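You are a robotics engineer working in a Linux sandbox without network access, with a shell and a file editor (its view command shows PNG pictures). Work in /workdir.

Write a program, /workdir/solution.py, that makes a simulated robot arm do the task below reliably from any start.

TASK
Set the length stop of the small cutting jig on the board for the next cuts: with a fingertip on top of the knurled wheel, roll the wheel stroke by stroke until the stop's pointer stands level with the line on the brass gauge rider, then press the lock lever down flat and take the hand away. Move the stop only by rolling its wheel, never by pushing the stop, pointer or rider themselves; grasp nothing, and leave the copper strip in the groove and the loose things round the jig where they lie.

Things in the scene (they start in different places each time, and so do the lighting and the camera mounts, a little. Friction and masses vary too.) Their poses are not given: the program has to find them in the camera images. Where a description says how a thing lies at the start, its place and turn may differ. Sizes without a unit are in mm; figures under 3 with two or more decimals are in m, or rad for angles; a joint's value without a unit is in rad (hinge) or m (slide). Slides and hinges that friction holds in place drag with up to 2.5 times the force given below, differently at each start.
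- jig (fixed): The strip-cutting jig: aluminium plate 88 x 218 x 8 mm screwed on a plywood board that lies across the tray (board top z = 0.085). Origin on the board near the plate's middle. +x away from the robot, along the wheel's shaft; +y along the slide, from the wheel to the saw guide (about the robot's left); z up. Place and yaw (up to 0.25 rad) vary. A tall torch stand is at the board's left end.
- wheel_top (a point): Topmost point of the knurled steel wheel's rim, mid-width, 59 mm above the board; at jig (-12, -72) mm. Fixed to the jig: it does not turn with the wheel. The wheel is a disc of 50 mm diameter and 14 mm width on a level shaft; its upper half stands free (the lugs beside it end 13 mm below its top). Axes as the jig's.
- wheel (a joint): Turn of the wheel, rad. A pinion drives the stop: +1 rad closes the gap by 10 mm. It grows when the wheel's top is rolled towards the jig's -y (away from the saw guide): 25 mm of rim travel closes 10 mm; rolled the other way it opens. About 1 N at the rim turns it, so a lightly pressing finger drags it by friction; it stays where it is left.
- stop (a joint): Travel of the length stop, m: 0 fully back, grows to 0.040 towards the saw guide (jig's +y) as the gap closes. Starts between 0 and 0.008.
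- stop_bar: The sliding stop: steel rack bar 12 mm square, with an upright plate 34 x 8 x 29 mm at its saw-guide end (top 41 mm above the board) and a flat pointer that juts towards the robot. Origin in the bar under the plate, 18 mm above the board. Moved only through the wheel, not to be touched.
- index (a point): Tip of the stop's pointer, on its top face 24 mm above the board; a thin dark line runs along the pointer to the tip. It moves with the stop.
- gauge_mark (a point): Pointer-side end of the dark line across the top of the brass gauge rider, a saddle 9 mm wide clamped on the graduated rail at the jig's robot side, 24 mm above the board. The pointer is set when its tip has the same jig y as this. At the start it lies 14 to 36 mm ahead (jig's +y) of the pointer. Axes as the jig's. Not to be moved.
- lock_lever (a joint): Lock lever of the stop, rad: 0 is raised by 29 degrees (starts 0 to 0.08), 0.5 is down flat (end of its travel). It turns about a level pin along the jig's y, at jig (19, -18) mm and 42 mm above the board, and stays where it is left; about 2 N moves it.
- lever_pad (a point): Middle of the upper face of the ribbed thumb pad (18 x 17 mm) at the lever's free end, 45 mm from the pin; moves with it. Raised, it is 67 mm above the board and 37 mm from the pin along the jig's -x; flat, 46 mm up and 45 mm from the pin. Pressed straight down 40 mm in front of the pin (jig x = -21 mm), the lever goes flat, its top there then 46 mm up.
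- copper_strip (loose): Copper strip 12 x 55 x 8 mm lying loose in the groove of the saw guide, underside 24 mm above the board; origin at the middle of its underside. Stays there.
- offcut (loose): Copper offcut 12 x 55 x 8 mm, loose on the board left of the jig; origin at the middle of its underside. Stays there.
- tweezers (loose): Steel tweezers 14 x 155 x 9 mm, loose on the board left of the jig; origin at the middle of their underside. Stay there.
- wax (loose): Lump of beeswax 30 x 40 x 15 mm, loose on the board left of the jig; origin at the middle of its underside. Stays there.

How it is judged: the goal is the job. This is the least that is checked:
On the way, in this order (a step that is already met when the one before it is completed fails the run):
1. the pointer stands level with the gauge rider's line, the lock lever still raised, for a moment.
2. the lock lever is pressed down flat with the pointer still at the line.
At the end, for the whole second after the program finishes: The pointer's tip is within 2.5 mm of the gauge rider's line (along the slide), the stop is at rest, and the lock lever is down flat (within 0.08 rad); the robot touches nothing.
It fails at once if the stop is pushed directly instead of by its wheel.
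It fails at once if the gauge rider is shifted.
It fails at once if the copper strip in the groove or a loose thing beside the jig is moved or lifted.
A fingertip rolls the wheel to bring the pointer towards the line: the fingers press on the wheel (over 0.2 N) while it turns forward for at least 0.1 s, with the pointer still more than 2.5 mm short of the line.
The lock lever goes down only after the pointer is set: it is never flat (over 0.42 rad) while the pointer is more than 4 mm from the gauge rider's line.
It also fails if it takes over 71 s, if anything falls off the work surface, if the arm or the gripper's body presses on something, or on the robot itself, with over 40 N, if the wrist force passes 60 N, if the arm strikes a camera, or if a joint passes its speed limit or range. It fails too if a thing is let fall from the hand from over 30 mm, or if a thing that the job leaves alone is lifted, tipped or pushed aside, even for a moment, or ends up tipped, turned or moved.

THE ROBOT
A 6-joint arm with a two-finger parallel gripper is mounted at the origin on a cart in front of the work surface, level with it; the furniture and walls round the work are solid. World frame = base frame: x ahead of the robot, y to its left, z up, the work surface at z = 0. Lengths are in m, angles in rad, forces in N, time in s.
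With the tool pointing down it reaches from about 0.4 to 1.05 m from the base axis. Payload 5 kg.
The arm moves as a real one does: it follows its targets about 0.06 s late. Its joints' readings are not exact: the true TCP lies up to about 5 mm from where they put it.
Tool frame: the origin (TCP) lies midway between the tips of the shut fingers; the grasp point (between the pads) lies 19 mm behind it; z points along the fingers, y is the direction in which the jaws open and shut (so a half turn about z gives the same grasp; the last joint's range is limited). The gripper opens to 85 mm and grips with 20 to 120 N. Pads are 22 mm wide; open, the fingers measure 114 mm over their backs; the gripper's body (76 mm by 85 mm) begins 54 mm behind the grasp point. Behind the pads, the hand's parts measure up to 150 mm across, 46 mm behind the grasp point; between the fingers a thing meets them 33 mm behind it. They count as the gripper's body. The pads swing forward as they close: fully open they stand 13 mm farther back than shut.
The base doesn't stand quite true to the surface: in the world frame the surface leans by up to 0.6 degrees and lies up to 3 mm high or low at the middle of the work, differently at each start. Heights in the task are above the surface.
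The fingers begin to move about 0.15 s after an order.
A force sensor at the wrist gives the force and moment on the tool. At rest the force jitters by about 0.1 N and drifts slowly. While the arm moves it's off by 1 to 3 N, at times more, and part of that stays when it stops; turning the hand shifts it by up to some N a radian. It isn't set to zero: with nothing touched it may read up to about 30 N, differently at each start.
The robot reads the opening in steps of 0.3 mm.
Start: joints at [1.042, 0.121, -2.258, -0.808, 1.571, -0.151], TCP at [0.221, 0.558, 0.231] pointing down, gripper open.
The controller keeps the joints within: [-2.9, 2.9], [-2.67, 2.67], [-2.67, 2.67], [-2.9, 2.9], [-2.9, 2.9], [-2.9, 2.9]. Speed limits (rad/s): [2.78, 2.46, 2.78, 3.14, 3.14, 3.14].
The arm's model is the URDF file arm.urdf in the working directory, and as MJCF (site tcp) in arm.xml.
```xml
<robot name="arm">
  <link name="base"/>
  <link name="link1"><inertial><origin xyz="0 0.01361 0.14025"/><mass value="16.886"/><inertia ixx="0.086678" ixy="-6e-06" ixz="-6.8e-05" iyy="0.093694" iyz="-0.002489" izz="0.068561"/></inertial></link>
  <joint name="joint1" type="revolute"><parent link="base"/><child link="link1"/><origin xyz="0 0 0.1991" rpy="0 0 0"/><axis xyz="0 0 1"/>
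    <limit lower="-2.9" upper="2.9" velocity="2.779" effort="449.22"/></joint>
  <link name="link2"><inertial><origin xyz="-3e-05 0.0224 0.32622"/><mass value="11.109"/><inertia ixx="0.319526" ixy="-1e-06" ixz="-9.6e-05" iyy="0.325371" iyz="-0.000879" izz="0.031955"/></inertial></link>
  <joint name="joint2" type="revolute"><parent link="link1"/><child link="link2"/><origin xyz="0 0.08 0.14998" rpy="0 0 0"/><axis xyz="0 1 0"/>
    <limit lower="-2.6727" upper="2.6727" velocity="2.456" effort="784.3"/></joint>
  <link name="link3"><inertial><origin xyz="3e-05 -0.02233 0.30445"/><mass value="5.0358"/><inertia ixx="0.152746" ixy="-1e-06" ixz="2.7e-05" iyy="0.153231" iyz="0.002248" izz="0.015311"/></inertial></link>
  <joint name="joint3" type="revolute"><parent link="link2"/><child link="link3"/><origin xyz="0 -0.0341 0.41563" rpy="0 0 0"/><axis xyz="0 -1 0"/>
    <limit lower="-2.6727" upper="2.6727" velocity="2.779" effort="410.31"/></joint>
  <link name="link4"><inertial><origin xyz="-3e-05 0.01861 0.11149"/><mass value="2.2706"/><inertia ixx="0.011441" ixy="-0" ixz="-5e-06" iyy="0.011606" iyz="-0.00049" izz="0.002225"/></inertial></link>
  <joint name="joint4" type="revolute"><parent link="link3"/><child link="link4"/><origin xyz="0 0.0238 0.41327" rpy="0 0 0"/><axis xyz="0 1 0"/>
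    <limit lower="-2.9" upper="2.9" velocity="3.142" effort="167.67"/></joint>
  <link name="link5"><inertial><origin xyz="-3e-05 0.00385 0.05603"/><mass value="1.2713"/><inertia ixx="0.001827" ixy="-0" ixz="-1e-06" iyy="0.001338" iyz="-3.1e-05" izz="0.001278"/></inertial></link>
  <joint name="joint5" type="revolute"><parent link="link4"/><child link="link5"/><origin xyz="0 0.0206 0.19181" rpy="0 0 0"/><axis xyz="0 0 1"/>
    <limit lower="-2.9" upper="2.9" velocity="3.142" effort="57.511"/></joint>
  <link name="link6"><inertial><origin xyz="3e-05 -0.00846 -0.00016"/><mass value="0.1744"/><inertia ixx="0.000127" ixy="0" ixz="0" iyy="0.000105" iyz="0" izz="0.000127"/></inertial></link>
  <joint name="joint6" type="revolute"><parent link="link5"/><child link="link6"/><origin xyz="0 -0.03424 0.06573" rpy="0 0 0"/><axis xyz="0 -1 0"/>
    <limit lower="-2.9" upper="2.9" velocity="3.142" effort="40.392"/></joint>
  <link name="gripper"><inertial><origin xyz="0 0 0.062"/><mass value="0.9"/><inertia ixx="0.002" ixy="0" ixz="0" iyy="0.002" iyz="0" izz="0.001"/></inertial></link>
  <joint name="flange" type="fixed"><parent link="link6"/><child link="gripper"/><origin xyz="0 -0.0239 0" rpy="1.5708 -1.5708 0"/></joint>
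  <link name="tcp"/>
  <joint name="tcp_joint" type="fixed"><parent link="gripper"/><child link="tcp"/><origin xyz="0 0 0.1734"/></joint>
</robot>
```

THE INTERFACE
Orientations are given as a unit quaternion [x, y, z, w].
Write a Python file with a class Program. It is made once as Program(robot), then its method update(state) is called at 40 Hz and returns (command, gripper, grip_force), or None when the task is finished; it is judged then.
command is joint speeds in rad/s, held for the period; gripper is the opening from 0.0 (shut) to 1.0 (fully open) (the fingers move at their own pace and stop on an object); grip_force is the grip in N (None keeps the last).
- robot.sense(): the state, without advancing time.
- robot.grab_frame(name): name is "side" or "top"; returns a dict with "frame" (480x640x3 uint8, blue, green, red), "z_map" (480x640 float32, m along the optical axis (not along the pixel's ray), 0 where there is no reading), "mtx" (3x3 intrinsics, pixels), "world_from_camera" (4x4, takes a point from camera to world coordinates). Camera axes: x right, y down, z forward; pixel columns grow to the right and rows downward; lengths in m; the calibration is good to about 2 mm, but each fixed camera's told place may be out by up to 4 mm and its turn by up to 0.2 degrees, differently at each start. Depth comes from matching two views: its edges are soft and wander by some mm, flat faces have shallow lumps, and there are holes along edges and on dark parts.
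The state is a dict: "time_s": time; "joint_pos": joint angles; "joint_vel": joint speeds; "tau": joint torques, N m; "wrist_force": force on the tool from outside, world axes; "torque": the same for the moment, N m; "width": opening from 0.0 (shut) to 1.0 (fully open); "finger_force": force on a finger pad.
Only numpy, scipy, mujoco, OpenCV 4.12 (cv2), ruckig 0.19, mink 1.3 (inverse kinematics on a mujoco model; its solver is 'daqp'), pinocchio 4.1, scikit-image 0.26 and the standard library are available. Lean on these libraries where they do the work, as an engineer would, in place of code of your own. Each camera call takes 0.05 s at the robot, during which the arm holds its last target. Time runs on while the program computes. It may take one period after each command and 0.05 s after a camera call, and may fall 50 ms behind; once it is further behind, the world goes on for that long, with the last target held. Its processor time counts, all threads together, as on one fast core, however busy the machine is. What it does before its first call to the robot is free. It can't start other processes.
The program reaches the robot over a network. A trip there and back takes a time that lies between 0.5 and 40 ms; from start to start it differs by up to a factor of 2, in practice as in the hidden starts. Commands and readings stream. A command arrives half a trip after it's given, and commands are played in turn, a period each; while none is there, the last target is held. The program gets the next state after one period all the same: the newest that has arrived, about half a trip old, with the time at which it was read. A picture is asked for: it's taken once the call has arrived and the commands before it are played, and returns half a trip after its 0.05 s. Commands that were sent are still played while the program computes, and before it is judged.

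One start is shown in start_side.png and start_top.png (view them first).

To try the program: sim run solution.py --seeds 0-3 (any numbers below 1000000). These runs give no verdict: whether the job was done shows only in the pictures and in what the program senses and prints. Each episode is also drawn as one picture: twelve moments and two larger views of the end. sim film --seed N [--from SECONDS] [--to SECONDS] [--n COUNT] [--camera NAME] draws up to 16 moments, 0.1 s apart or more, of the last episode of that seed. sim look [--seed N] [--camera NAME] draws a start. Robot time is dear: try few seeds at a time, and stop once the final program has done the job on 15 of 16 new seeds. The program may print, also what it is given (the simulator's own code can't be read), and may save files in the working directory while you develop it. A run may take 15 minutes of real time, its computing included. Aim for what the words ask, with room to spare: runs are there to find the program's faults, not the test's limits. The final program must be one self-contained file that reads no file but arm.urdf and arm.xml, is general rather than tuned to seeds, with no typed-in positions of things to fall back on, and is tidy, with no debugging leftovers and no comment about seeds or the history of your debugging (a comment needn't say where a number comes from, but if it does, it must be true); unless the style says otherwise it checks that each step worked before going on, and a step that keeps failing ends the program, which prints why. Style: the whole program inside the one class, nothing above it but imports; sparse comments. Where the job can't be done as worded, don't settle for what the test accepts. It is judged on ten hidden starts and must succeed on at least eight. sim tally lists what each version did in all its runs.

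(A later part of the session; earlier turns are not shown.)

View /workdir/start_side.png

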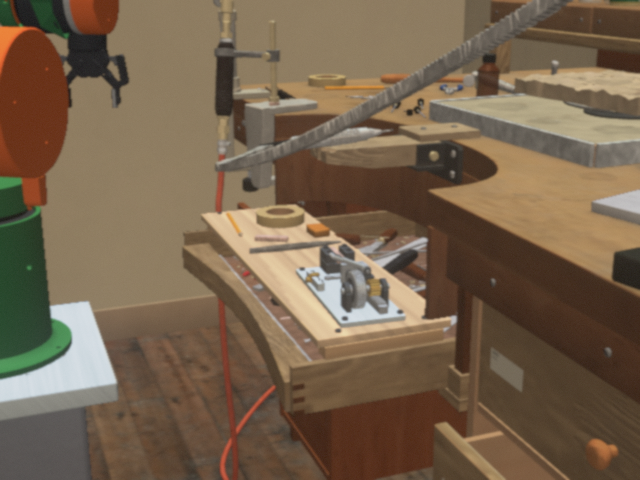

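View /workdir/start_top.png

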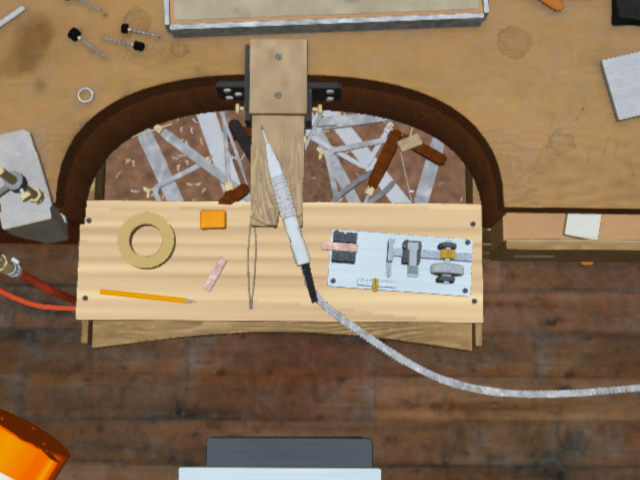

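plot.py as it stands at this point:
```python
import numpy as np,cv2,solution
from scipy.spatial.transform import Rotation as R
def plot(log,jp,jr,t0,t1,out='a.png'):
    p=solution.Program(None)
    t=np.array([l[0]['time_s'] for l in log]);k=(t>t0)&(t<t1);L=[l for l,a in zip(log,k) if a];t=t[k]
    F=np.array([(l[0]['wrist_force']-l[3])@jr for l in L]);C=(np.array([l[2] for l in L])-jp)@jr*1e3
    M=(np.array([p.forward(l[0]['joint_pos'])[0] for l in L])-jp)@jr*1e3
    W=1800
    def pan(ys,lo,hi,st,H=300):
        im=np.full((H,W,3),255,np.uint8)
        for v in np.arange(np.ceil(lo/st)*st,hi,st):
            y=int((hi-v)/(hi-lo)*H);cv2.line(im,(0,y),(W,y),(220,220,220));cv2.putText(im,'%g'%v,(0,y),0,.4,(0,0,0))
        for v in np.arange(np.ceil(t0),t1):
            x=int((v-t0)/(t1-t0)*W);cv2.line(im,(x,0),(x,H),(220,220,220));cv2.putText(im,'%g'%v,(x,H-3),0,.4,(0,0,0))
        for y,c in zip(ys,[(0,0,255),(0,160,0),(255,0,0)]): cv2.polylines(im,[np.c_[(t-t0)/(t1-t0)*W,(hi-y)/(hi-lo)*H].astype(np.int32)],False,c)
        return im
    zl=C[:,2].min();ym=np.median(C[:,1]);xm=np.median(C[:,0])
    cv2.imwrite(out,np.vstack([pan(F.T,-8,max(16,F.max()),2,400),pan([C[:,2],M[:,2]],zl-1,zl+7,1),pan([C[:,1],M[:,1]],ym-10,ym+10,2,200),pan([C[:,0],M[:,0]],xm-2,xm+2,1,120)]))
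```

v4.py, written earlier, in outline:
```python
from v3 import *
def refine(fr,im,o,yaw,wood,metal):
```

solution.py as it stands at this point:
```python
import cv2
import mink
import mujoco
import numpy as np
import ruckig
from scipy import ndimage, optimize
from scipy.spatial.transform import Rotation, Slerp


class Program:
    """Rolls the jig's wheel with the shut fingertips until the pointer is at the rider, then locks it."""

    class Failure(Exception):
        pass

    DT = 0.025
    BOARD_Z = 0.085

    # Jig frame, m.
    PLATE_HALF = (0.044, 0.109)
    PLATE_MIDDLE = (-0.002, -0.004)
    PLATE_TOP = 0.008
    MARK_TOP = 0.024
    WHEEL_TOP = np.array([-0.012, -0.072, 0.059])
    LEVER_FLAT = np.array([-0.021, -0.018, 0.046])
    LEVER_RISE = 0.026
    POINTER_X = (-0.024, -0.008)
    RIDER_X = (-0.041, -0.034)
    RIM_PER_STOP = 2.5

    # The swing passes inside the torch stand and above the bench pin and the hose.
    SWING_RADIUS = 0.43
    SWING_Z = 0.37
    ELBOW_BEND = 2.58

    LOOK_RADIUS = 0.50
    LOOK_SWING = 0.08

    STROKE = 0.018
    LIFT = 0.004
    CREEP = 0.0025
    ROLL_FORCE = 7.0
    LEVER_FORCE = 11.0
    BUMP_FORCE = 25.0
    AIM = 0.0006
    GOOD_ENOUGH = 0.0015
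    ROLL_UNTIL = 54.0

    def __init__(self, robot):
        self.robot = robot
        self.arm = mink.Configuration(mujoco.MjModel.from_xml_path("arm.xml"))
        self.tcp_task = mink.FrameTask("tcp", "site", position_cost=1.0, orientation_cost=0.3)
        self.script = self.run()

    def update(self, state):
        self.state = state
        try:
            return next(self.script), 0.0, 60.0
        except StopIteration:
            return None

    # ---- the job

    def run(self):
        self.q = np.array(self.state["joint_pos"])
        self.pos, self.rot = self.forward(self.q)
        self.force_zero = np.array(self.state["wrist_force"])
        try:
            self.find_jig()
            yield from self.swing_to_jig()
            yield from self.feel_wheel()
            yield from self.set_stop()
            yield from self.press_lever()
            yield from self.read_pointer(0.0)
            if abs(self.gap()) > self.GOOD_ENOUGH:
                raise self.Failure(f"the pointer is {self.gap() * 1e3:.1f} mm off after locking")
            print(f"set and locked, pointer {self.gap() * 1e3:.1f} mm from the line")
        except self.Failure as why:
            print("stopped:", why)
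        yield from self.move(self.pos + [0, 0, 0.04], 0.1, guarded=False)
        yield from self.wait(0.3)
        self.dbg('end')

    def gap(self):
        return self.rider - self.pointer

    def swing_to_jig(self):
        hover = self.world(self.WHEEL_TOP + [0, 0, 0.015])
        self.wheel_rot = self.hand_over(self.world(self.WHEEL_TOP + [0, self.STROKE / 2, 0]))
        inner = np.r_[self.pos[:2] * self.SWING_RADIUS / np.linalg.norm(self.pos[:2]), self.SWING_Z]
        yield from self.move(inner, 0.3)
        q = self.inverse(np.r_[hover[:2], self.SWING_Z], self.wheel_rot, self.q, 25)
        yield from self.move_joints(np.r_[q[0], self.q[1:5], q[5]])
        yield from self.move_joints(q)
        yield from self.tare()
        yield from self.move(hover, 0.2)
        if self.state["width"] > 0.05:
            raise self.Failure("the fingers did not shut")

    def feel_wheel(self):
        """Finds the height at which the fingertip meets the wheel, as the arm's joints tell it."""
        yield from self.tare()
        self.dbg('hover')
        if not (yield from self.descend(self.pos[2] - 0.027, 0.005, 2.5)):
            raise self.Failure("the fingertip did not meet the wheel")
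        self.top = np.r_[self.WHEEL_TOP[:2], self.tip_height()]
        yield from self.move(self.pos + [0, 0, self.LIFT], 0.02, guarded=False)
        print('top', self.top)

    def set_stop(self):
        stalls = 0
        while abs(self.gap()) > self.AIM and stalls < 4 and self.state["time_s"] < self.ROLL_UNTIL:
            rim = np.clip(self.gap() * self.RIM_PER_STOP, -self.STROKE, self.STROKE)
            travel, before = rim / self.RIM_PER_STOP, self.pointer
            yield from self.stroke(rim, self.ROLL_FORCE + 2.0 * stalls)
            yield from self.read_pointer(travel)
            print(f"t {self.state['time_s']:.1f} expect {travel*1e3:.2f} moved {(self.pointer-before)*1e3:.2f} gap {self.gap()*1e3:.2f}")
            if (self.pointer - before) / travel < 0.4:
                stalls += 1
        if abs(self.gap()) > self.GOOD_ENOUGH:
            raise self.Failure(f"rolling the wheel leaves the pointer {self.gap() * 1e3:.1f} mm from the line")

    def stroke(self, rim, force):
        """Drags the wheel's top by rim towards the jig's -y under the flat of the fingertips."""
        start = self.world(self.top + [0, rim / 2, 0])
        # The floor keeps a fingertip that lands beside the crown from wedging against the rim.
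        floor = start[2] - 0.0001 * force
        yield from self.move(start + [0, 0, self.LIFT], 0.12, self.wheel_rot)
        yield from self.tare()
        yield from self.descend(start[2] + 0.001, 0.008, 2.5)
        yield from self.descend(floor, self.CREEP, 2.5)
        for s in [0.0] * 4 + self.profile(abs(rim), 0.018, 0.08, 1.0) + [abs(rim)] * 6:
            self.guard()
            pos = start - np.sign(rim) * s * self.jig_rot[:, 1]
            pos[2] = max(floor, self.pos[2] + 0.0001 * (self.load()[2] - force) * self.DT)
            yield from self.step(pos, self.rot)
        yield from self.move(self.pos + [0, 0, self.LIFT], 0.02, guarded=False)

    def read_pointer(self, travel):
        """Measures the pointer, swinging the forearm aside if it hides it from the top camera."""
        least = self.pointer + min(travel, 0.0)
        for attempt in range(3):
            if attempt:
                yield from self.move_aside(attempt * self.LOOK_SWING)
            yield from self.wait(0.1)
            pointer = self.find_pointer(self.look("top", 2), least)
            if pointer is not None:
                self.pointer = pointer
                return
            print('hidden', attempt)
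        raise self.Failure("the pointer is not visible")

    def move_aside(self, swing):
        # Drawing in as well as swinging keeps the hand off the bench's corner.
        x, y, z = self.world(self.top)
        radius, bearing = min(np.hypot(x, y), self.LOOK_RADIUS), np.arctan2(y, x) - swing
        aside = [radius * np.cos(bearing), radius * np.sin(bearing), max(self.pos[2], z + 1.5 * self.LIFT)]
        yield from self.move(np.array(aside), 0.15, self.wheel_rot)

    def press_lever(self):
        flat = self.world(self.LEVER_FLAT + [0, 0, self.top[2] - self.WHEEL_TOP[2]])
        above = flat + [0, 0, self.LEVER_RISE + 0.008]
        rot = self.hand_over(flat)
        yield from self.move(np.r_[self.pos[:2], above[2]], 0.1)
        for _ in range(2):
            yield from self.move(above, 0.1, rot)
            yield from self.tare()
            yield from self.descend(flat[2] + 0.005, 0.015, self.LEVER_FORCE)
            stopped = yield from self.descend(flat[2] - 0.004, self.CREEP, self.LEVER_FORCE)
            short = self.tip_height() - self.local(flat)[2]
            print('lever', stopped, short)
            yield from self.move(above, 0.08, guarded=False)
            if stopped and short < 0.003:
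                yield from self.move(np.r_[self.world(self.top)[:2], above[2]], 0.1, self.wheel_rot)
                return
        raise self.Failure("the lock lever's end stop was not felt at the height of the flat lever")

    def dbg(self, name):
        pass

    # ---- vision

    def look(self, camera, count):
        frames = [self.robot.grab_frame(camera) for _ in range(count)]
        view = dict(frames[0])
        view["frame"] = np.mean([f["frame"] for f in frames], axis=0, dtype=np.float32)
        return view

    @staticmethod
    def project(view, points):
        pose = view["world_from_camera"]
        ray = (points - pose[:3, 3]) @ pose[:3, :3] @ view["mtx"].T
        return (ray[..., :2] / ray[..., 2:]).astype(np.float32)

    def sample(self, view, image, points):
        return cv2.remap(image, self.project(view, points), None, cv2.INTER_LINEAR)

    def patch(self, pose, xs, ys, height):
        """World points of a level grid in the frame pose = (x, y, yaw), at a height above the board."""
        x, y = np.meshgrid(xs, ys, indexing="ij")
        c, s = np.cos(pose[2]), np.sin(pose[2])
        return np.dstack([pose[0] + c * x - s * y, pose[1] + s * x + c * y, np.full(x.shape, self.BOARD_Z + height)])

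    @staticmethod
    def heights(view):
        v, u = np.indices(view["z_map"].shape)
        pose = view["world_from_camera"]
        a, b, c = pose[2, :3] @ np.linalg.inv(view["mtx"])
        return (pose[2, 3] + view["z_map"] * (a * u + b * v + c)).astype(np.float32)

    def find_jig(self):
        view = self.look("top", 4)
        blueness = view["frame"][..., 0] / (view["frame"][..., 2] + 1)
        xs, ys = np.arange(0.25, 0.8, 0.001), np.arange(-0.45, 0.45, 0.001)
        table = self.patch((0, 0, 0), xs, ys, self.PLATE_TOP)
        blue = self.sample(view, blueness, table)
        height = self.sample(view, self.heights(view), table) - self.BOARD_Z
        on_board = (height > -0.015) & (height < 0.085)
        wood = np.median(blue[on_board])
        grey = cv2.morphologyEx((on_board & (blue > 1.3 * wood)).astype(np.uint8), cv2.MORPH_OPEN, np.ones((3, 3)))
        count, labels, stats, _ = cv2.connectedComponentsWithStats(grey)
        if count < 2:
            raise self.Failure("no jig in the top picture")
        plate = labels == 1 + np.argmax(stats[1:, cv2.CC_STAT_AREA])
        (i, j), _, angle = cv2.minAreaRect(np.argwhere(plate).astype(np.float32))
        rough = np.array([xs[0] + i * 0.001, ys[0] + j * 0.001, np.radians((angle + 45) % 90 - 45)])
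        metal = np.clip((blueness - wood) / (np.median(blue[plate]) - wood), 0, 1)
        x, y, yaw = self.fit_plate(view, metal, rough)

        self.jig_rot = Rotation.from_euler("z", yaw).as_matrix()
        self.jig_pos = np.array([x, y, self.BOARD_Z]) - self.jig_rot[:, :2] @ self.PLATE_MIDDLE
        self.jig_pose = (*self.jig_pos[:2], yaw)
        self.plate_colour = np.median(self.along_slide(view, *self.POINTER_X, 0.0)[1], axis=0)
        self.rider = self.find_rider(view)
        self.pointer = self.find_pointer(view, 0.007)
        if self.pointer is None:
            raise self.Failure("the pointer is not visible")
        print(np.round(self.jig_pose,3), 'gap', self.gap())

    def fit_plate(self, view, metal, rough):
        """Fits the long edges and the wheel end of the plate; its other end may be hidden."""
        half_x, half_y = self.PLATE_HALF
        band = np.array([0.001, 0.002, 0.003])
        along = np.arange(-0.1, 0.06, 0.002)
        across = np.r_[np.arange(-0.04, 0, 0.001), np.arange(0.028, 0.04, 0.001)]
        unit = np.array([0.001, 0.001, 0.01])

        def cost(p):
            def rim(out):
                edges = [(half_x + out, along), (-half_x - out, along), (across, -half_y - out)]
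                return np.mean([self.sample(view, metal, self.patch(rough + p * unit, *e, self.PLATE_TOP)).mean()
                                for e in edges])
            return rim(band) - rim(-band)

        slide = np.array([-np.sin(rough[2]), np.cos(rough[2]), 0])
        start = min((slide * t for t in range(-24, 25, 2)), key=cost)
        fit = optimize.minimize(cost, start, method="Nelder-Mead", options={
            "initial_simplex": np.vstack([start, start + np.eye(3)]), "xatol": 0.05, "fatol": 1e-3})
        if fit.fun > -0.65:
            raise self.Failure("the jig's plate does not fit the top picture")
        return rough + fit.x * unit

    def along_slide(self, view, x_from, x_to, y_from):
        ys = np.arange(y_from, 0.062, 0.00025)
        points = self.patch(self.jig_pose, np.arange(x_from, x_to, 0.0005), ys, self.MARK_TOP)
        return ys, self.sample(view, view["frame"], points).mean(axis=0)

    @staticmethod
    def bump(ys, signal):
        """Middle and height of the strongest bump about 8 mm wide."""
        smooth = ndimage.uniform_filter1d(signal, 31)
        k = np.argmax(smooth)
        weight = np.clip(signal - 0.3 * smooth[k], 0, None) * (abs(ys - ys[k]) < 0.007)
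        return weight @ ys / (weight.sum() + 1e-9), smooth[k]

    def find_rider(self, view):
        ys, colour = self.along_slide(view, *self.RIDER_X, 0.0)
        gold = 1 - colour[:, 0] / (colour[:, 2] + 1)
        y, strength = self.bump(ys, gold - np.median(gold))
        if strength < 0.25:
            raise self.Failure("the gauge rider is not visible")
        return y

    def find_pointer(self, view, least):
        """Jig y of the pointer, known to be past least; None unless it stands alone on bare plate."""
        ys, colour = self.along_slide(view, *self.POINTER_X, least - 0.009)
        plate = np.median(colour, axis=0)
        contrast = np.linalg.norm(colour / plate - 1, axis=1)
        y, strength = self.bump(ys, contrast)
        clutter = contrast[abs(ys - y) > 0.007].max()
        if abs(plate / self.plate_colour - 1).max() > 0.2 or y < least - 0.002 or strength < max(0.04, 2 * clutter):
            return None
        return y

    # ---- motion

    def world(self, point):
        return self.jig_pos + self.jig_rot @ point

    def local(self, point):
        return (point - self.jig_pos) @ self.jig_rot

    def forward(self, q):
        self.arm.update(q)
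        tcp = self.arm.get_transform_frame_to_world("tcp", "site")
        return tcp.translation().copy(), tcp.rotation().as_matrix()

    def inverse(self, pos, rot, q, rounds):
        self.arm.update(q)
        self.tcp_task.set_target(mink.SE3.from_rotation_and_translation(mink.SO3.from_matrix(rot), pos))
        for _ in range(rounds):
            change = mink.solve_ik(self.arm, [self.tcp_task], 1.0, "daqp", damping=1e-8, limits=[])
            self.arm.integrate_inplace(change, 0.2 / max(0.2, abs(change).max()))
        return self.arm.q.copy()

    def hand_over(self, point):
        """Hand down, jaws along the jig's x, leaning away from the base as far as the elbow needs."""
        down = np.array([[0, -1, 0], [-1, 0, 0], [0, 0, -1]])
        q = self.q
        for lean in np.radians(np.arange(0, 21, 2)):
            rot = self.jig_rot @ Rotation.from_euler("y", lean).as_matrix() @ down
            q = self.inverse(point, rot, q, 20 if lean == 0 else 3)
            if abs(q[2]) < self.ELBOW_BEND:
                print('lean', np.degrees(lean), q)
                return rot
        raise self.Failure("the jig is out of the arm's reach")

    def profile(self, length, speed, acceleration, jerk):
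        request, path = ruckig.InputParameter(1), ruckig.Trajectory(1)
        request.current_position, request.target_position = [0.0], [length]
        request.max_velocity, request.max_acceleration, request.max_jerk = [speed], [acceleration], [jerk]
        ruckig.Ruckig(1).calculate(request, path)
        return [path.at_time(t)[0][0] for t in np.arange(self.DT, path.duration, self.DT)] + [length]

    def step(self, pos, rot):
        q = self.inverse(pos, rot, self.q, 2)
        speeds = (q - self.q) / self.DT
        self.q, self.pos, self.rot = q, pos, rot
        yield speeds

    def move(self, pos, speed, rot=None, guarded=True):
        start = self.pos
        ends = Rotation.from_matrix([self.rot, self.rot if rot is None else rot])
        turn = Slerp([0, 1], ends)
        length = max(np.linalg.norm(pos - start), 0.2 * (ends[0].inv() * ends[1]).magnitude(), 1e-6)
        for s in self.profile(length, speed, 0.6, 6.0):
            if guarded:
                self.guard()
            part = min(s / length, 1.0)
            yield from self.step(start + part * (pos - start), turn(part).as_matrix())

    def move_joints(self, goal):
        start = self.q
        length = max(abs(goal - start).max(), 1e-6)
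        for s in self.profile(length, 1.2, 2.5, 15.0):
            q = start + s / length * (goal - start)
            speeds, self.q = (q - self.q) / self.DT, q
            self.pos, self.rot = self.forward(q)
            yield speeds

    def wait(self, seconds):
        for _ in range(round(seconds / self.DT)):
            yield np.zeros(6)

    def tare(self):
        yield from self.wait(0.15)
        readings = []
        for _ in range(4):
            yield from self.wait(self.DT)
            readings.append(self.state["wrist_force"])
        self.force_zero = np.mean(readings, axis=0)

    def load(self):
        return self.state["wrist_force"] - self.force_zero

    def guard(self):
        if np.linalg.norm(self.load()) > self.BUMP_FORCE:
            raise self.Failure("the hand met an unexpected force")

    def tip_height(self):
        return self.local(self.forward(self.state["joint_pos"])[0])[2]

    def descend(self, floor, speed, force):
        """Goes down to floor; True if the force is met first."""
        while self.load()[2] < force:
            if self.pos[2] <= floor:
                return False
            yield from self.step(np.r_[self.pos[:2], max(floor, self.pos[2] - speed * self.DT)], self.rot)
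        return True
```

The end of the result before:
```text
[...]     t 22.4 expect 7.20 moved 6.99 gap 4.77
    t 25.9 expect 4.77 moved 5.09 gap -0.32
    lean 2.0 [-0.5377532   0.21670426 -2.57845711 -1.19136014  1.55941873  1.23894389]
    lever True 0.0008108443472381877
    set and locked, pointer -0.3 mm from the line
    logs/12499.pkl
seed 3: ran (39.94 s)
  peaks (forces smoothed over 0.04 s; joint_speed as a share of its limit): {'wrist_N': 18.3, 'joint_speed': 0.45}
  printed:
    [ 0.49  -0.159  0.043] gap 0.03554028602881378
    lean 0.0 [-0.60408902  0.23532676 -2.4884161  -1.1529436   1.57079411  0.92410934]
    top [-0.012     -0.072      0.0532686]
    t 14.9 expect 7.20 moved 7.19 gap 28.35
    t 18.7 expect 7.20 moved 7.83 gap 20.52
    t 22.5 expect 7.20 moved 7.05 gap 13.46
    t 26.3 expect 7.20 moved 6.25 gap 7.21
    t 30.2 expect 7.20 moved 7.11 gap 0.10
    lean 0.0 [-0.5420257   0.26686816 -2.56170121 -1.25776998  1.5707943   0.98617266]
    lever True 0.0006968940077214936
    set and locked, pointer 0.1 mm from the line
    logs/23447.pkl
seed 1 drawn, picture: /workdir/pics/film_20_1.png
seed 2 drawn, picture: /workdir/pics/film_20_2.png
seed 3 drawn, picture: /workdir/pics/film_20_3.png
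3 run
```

```bash
cd /workdir; cat > show.py <<'E'
from plot import *
import pickle,sys,glob
rows=[]
for f in sys.argv[1:]:
    d=pickle.load(open(f,'rb'));P=d['pics'];p=solution.Program(None)
    tops=[x for x in P if x[0]=='top'];sides=[x for x in P if x[0]=='side']
    def crop(x,c,w,h,k):
        u,v=p.project(x[2],d['jp']+d['jr']@np.array(c));return cv2.resize(cv2.getRectSubPix(x[2]['frame'],(w,h),(float(u),float(v))),None,fx=k,fy=k,interpolation=cv2.INTER_CUBIC)
    def rect(x):
        im=p.sample(x[2],x[2]['frame'],p.patch(d['seen'],np.arange(.05,-.0549,-.00035)[:300],np.arange(.125,-.04,-.00035),.024));return im
    rows.append(np.hstack([rect(tops[2]),rect(tops[-2]),crop(sides[0],[-.012,-.072,.06],100,100,3),crop(sides[-1],[-.012,-.03,.05],100,75,4)]))
cv2.imwrite('c.png',np.vstack(rows))
plot(d['log'],d['jp'],d['jr'],9,23)
E
python3 show.py logs/45635.pkl logs/12499.pkl logs/23447.pkl
```

View /workdir/c.png

View /workdir/a.png

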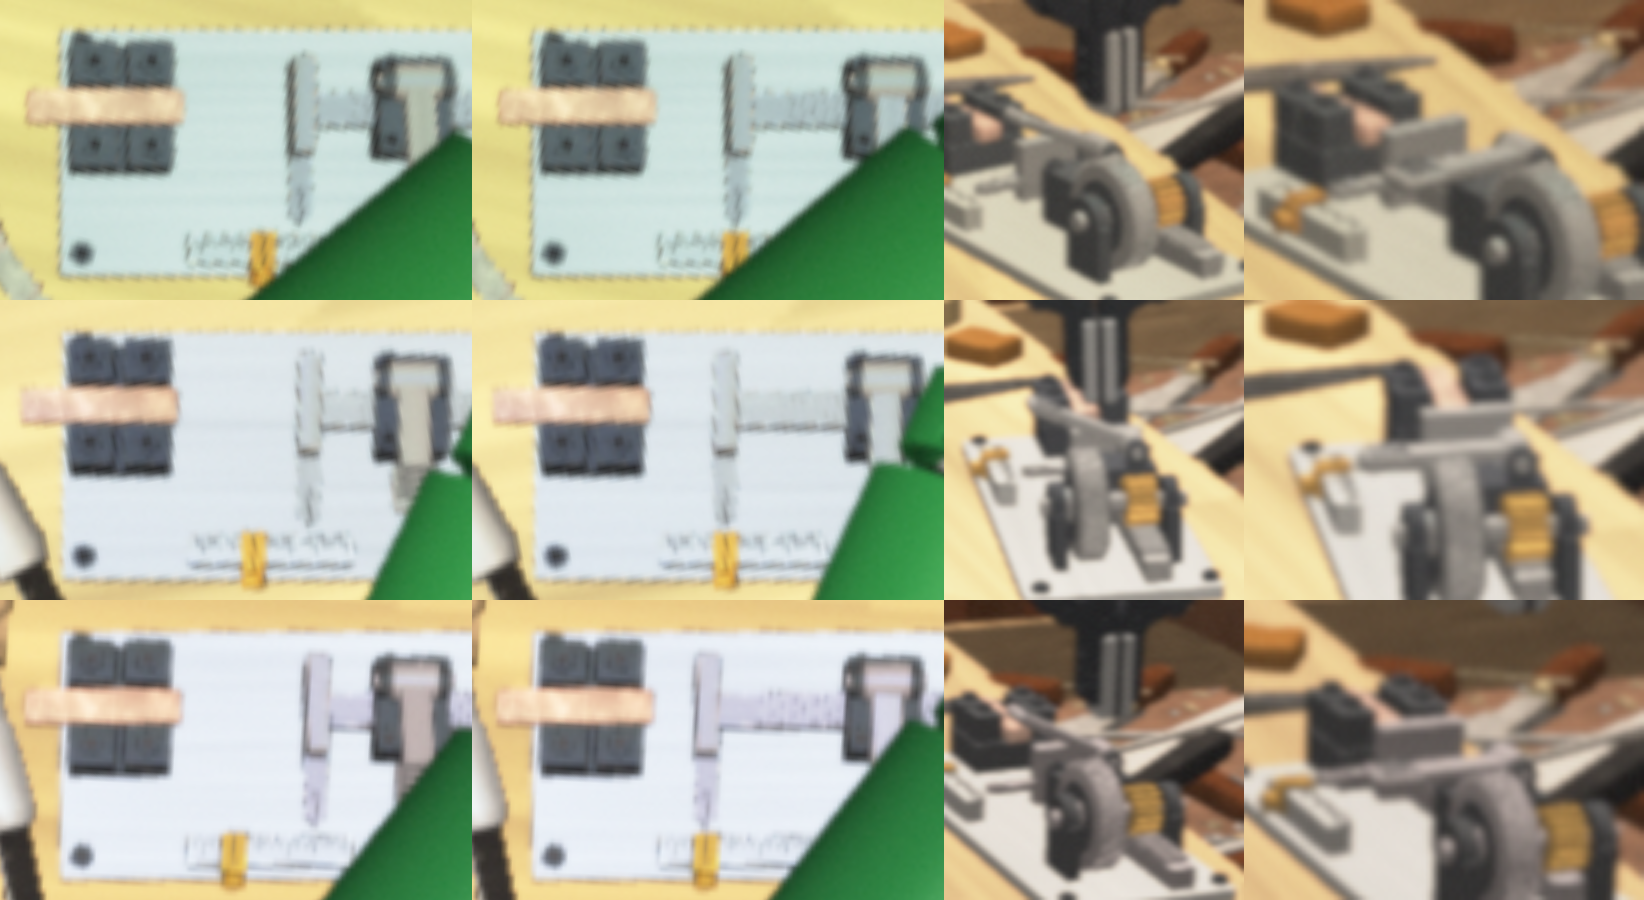

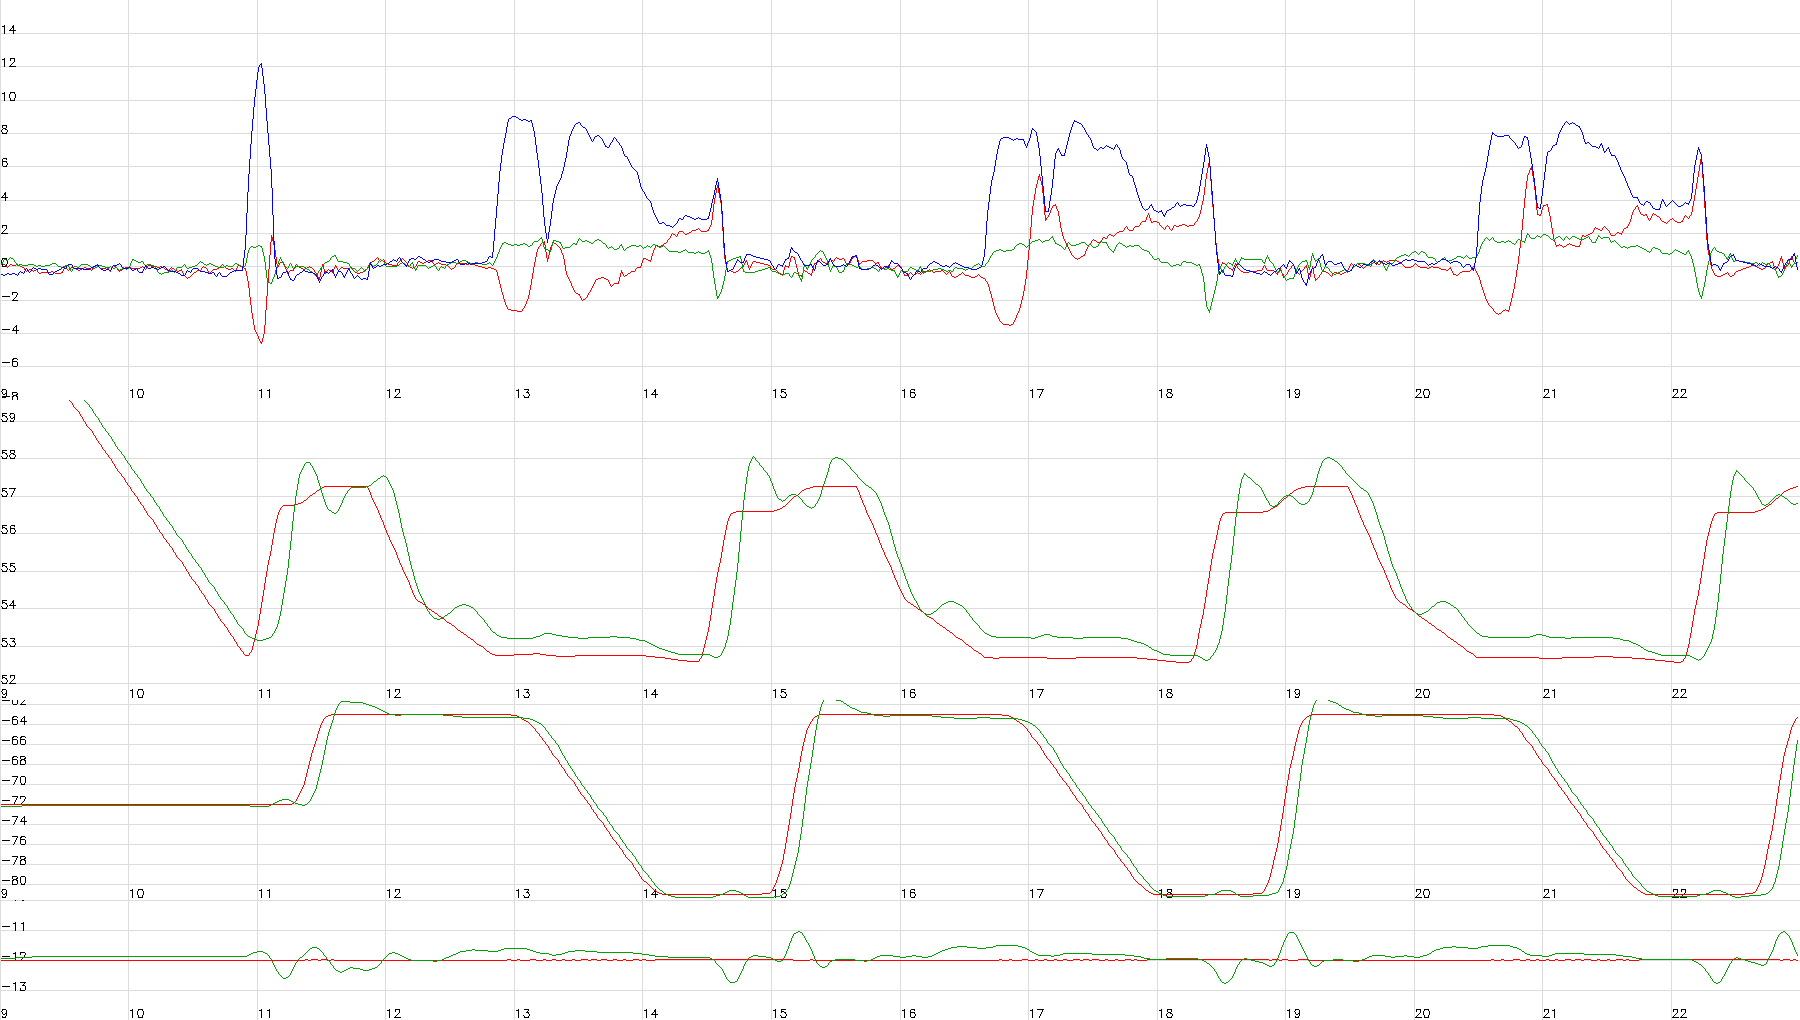

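```bash
cd /workdir; python3 - <<'E'
s=open('solution.py').read()
s=s.replace('''    # ---- motion
''','''    def register_side(self, view):
        """The view with its principal point shifted so that the plate's screws fall where they are seen."""
        grey = np.log(view["frame"].mean(axis=2) + 10)
        spots = cv2.GaussianBlur(grey, (0, 0), 3.0) - cv2.GaussianBlur(grey, (0, 0), 1.2)
        shifts = np.dstack(np.meshgrid(*[np.arange(-14, 14.1, 0.25, dtype=np.float32)] * 2))
        pixels = self.project(view, np.array([self.world(screw) for screw in self.SCREWS]))
        score = np.min([cv2.remap(spots, pixel + shifts, None, cv2.INTER_LINEAR) for pixel in pixels], axis=0)
        if score.max() < 0.1:
            return None
        mtx = view["mtx"].copy()
        mtx[:2, 2] += shifts.reshape(-1, 2)[score.argmax()]
        print('screws', score.max(), shifts.reshape(-1, 2)[score.argmax()])
        return dict(view, mtx=mtx)

    def find_pad_error(self, view):
        """How far the pale pads, between the dark fingers, stand across the side view from where they should."""
        across = np.cross(self.pos - view["world_from_camera"][:3, 3], [0, 0, 1])
        across /= np.linalg.norm(across)
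        shifts = np.arange(-0.018, 0.018, 0.00025)
        face = self.pos - self.PAD_HALF_WIDTH * self.jig_rot[:, 1]
        columns = face + shifts[:, None, None] * across - np.arange(0.014, 0.028, 0.001)[:, None] * self.rot[:, 2]
        grey = np.log(view["frame"].mean(axis=2) + 10)

        def shade(offset):
            return self.sample(view, grey, columns + offset * self.rot[:, 1]).mean(axis=1)

        score = np.minimum(shade(-0.004), shade(0.004)) - np.maximum(shade(-0.0095), shade(0.0095))
        print('pads', score.max(), shifts[score.argmax()], np.round(score[::6],1))
        return shifts[score.argmax()] * across if score.max() > 0.25 else None

    # ---- motion
''')
s=s.replace("    POINTER_X =","    SCREWS = np.array([[-0.0375, -0.105, 0.009], [0.0375, -0.105, 0.009], [-0.0375, 0.097, 0.009]])\n    POINTER_X =",1)
s=s.replace("    STROKE = 0.018","    PAD_HALF_WIDTH = 0.011\n    STROKE = 0.018")
open('solution.py','w').write(s)
E
cat > side.py <<'E'
from plot import *
import pickle,sys,glob
from v4 import load
for f in sorted(glob.glob('logs/*')):
    d=pickle.load(open(f,'rb'));p=solution.Program(None);p.jig_pos=d['jp'];p.jig_rot=d['jr']
    x=[x for x in d['pics'] if x[0]=='side'][0];v=dict(x[2],frame=x[2]['frame'].astype(np.float32));p.pos,p.rot=p.forward(x[3])
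    v=p.register_side(v);print(f,p.find_pad_error(v)@p.jig_rot*1e3)
    L=[l for l in d['log'] if 12<l[0]['time_s']<20 and (l[0]['wrist_force']-l[3])[2]>2]
    M=np.array([p.local(p.forward(l[0]['joint_pos'])[0]) for l in L])*1e3
    print([round(float(np.median(M[abs(M[:,1]+72-y)<1.1,2])),2) for y in range(-9,10,2)])
class Rb:
    def grab_frame(s,n): s.i=getattr(s,'i',0)+1; return s.d[n][s.i%4]
for f in sorted(glob.glob('data/g*')):
    r=Rb();r.d=pickle.load(open(f,'rb'));p=solution.Program(r);p.find_jig();p.register_side(p.look('side',2))
E
python3 side.py
```

```text
screws 0.2665136 [-3.   -1.75]
pads 0.644773 0.005250000000000022 [-0.2 -0.2 -0.2 -0.1 -0.4 -0.6 -0.7 -0.6 -0.3 -0.2 -0.6 -0.8 -0.7 -0.4
  0.1  0.6  0.6  0.1 -0.4 -0.7 -0.6 -0.3 -0.1 -0.3]
logs/12499.pkl [ 5.17781221 -0.86761783  0.        ]
[54.3, 54.32, 54.32, 54.32, 54.31, 54.31, 54.31, 54.3, 54.11, 54.02]
screws 0.27813885 [0.75 2.5 ]
pads 0.44178915 0.00275000000000002 [-0.2 -0.2 -0.3 -0.4 -0.7 -0.7 -0.5 -0.5 -0.4 -0.4 -0.5 -0.4 -0.3  0.1
  0.4  0.1 -0.3 -0.5 -0.5 -0.2  0.1 -0.1 -0.5 -0.5]
logs/23447.pkl [ 2.46430014 -1.22054284  0.        ]
[52.79, 53.1, 53.2, 53.24, 53.24, 53.22, 53.22, 53.25, 53.29, 53.23]
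screws 0.26172948 [5.75 1.5 ]
pads 0.30717134 -0.001499999999999984 [-1.1 -1.  -0.8 -0.8 -1.  -0.8 -0.6 -0.6 -0.5 -0.3 -0.   0.3  0.1 -0.3
 -0.4 -0.2 -0.  -0.1 -0.3 -0.1  0.1  0.2  0.  -0.2]
logs/45635.pkl [-1.22443029  0.86647011  0.        ]
[55.88, 55.89, 55.88, 55.88, 55.88, 55.85, 55.79, 55.69, 55.44, 55.31]
[ 0.478 -0.181 -0.246] gap 0.02339213118823389
screws 0.2643646 [-3.   -0.75]
[ 0.457 -0.181  0.143] gap 0.016360906986010816
screws 0.29645732 [ 0.75 -1.  ]
[ 0.466 -0.173 -0.235] gap 0.017009910062895175
screws 0.2071847 [ 2.5 -1.5]
[ 0.465 -0.162  0.183] gap 0.030450084587808977
screws 0.30678707 [0.5 2. ]
[ 0.481 -0.17  -0.12 ] gap 0.030798995033688596
screws 0.25313237 [-4.5  0. ]
[ 0.491 -0.178 -0.163] gap 0.029582260807556437
screws 0.28555033 [-2.25 -1.75]
[ 0.48  -0.13  -0.227] gap 0.03232796716577572
screws 0.22774264 [0.5 3. ]
[ 0.49  -0.159  0.043] gap 0.03554028602881378
screws 0.28420162 [0.75 2.5 ]
[ 0.481 -0.157 -0.206] gap 0.02651935685826147
screws 0.27404857 [-3.25 -1.75]
[ 0.463 -0.17   0.224] gap 0.019323092710869995
screws 0.26493672 [5.75 1.5 ]
[ 0.488 -0.164 -0.111] gap 0.021231396738675298
screws 0.28119737 [-0.75 -0.5 ]
[ 0.48  -0.152 -0.213] gap 0.02938061166847779
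screws 0.23031536 [ 2.75 -0.5 ]
[ 0.471 -0.171 -0.06 ] gap 0.018386244156254953
screws 0.3145985 [ 1.5  -5.25]
[ 0.475 -0.128 -0.134] gap 0.02240690222240362
screws 0.23245946 [-1.5 -2. ]
[ 0.469 -0.18   0.137] gap 0.030322462986567933
screws 0.25460348 [-5.25  0.5 ]
[ 0.456 -0.147 -0.177] gap 0.032277408446169914
screws 0.1682087 [-1.5 -3.5]
```

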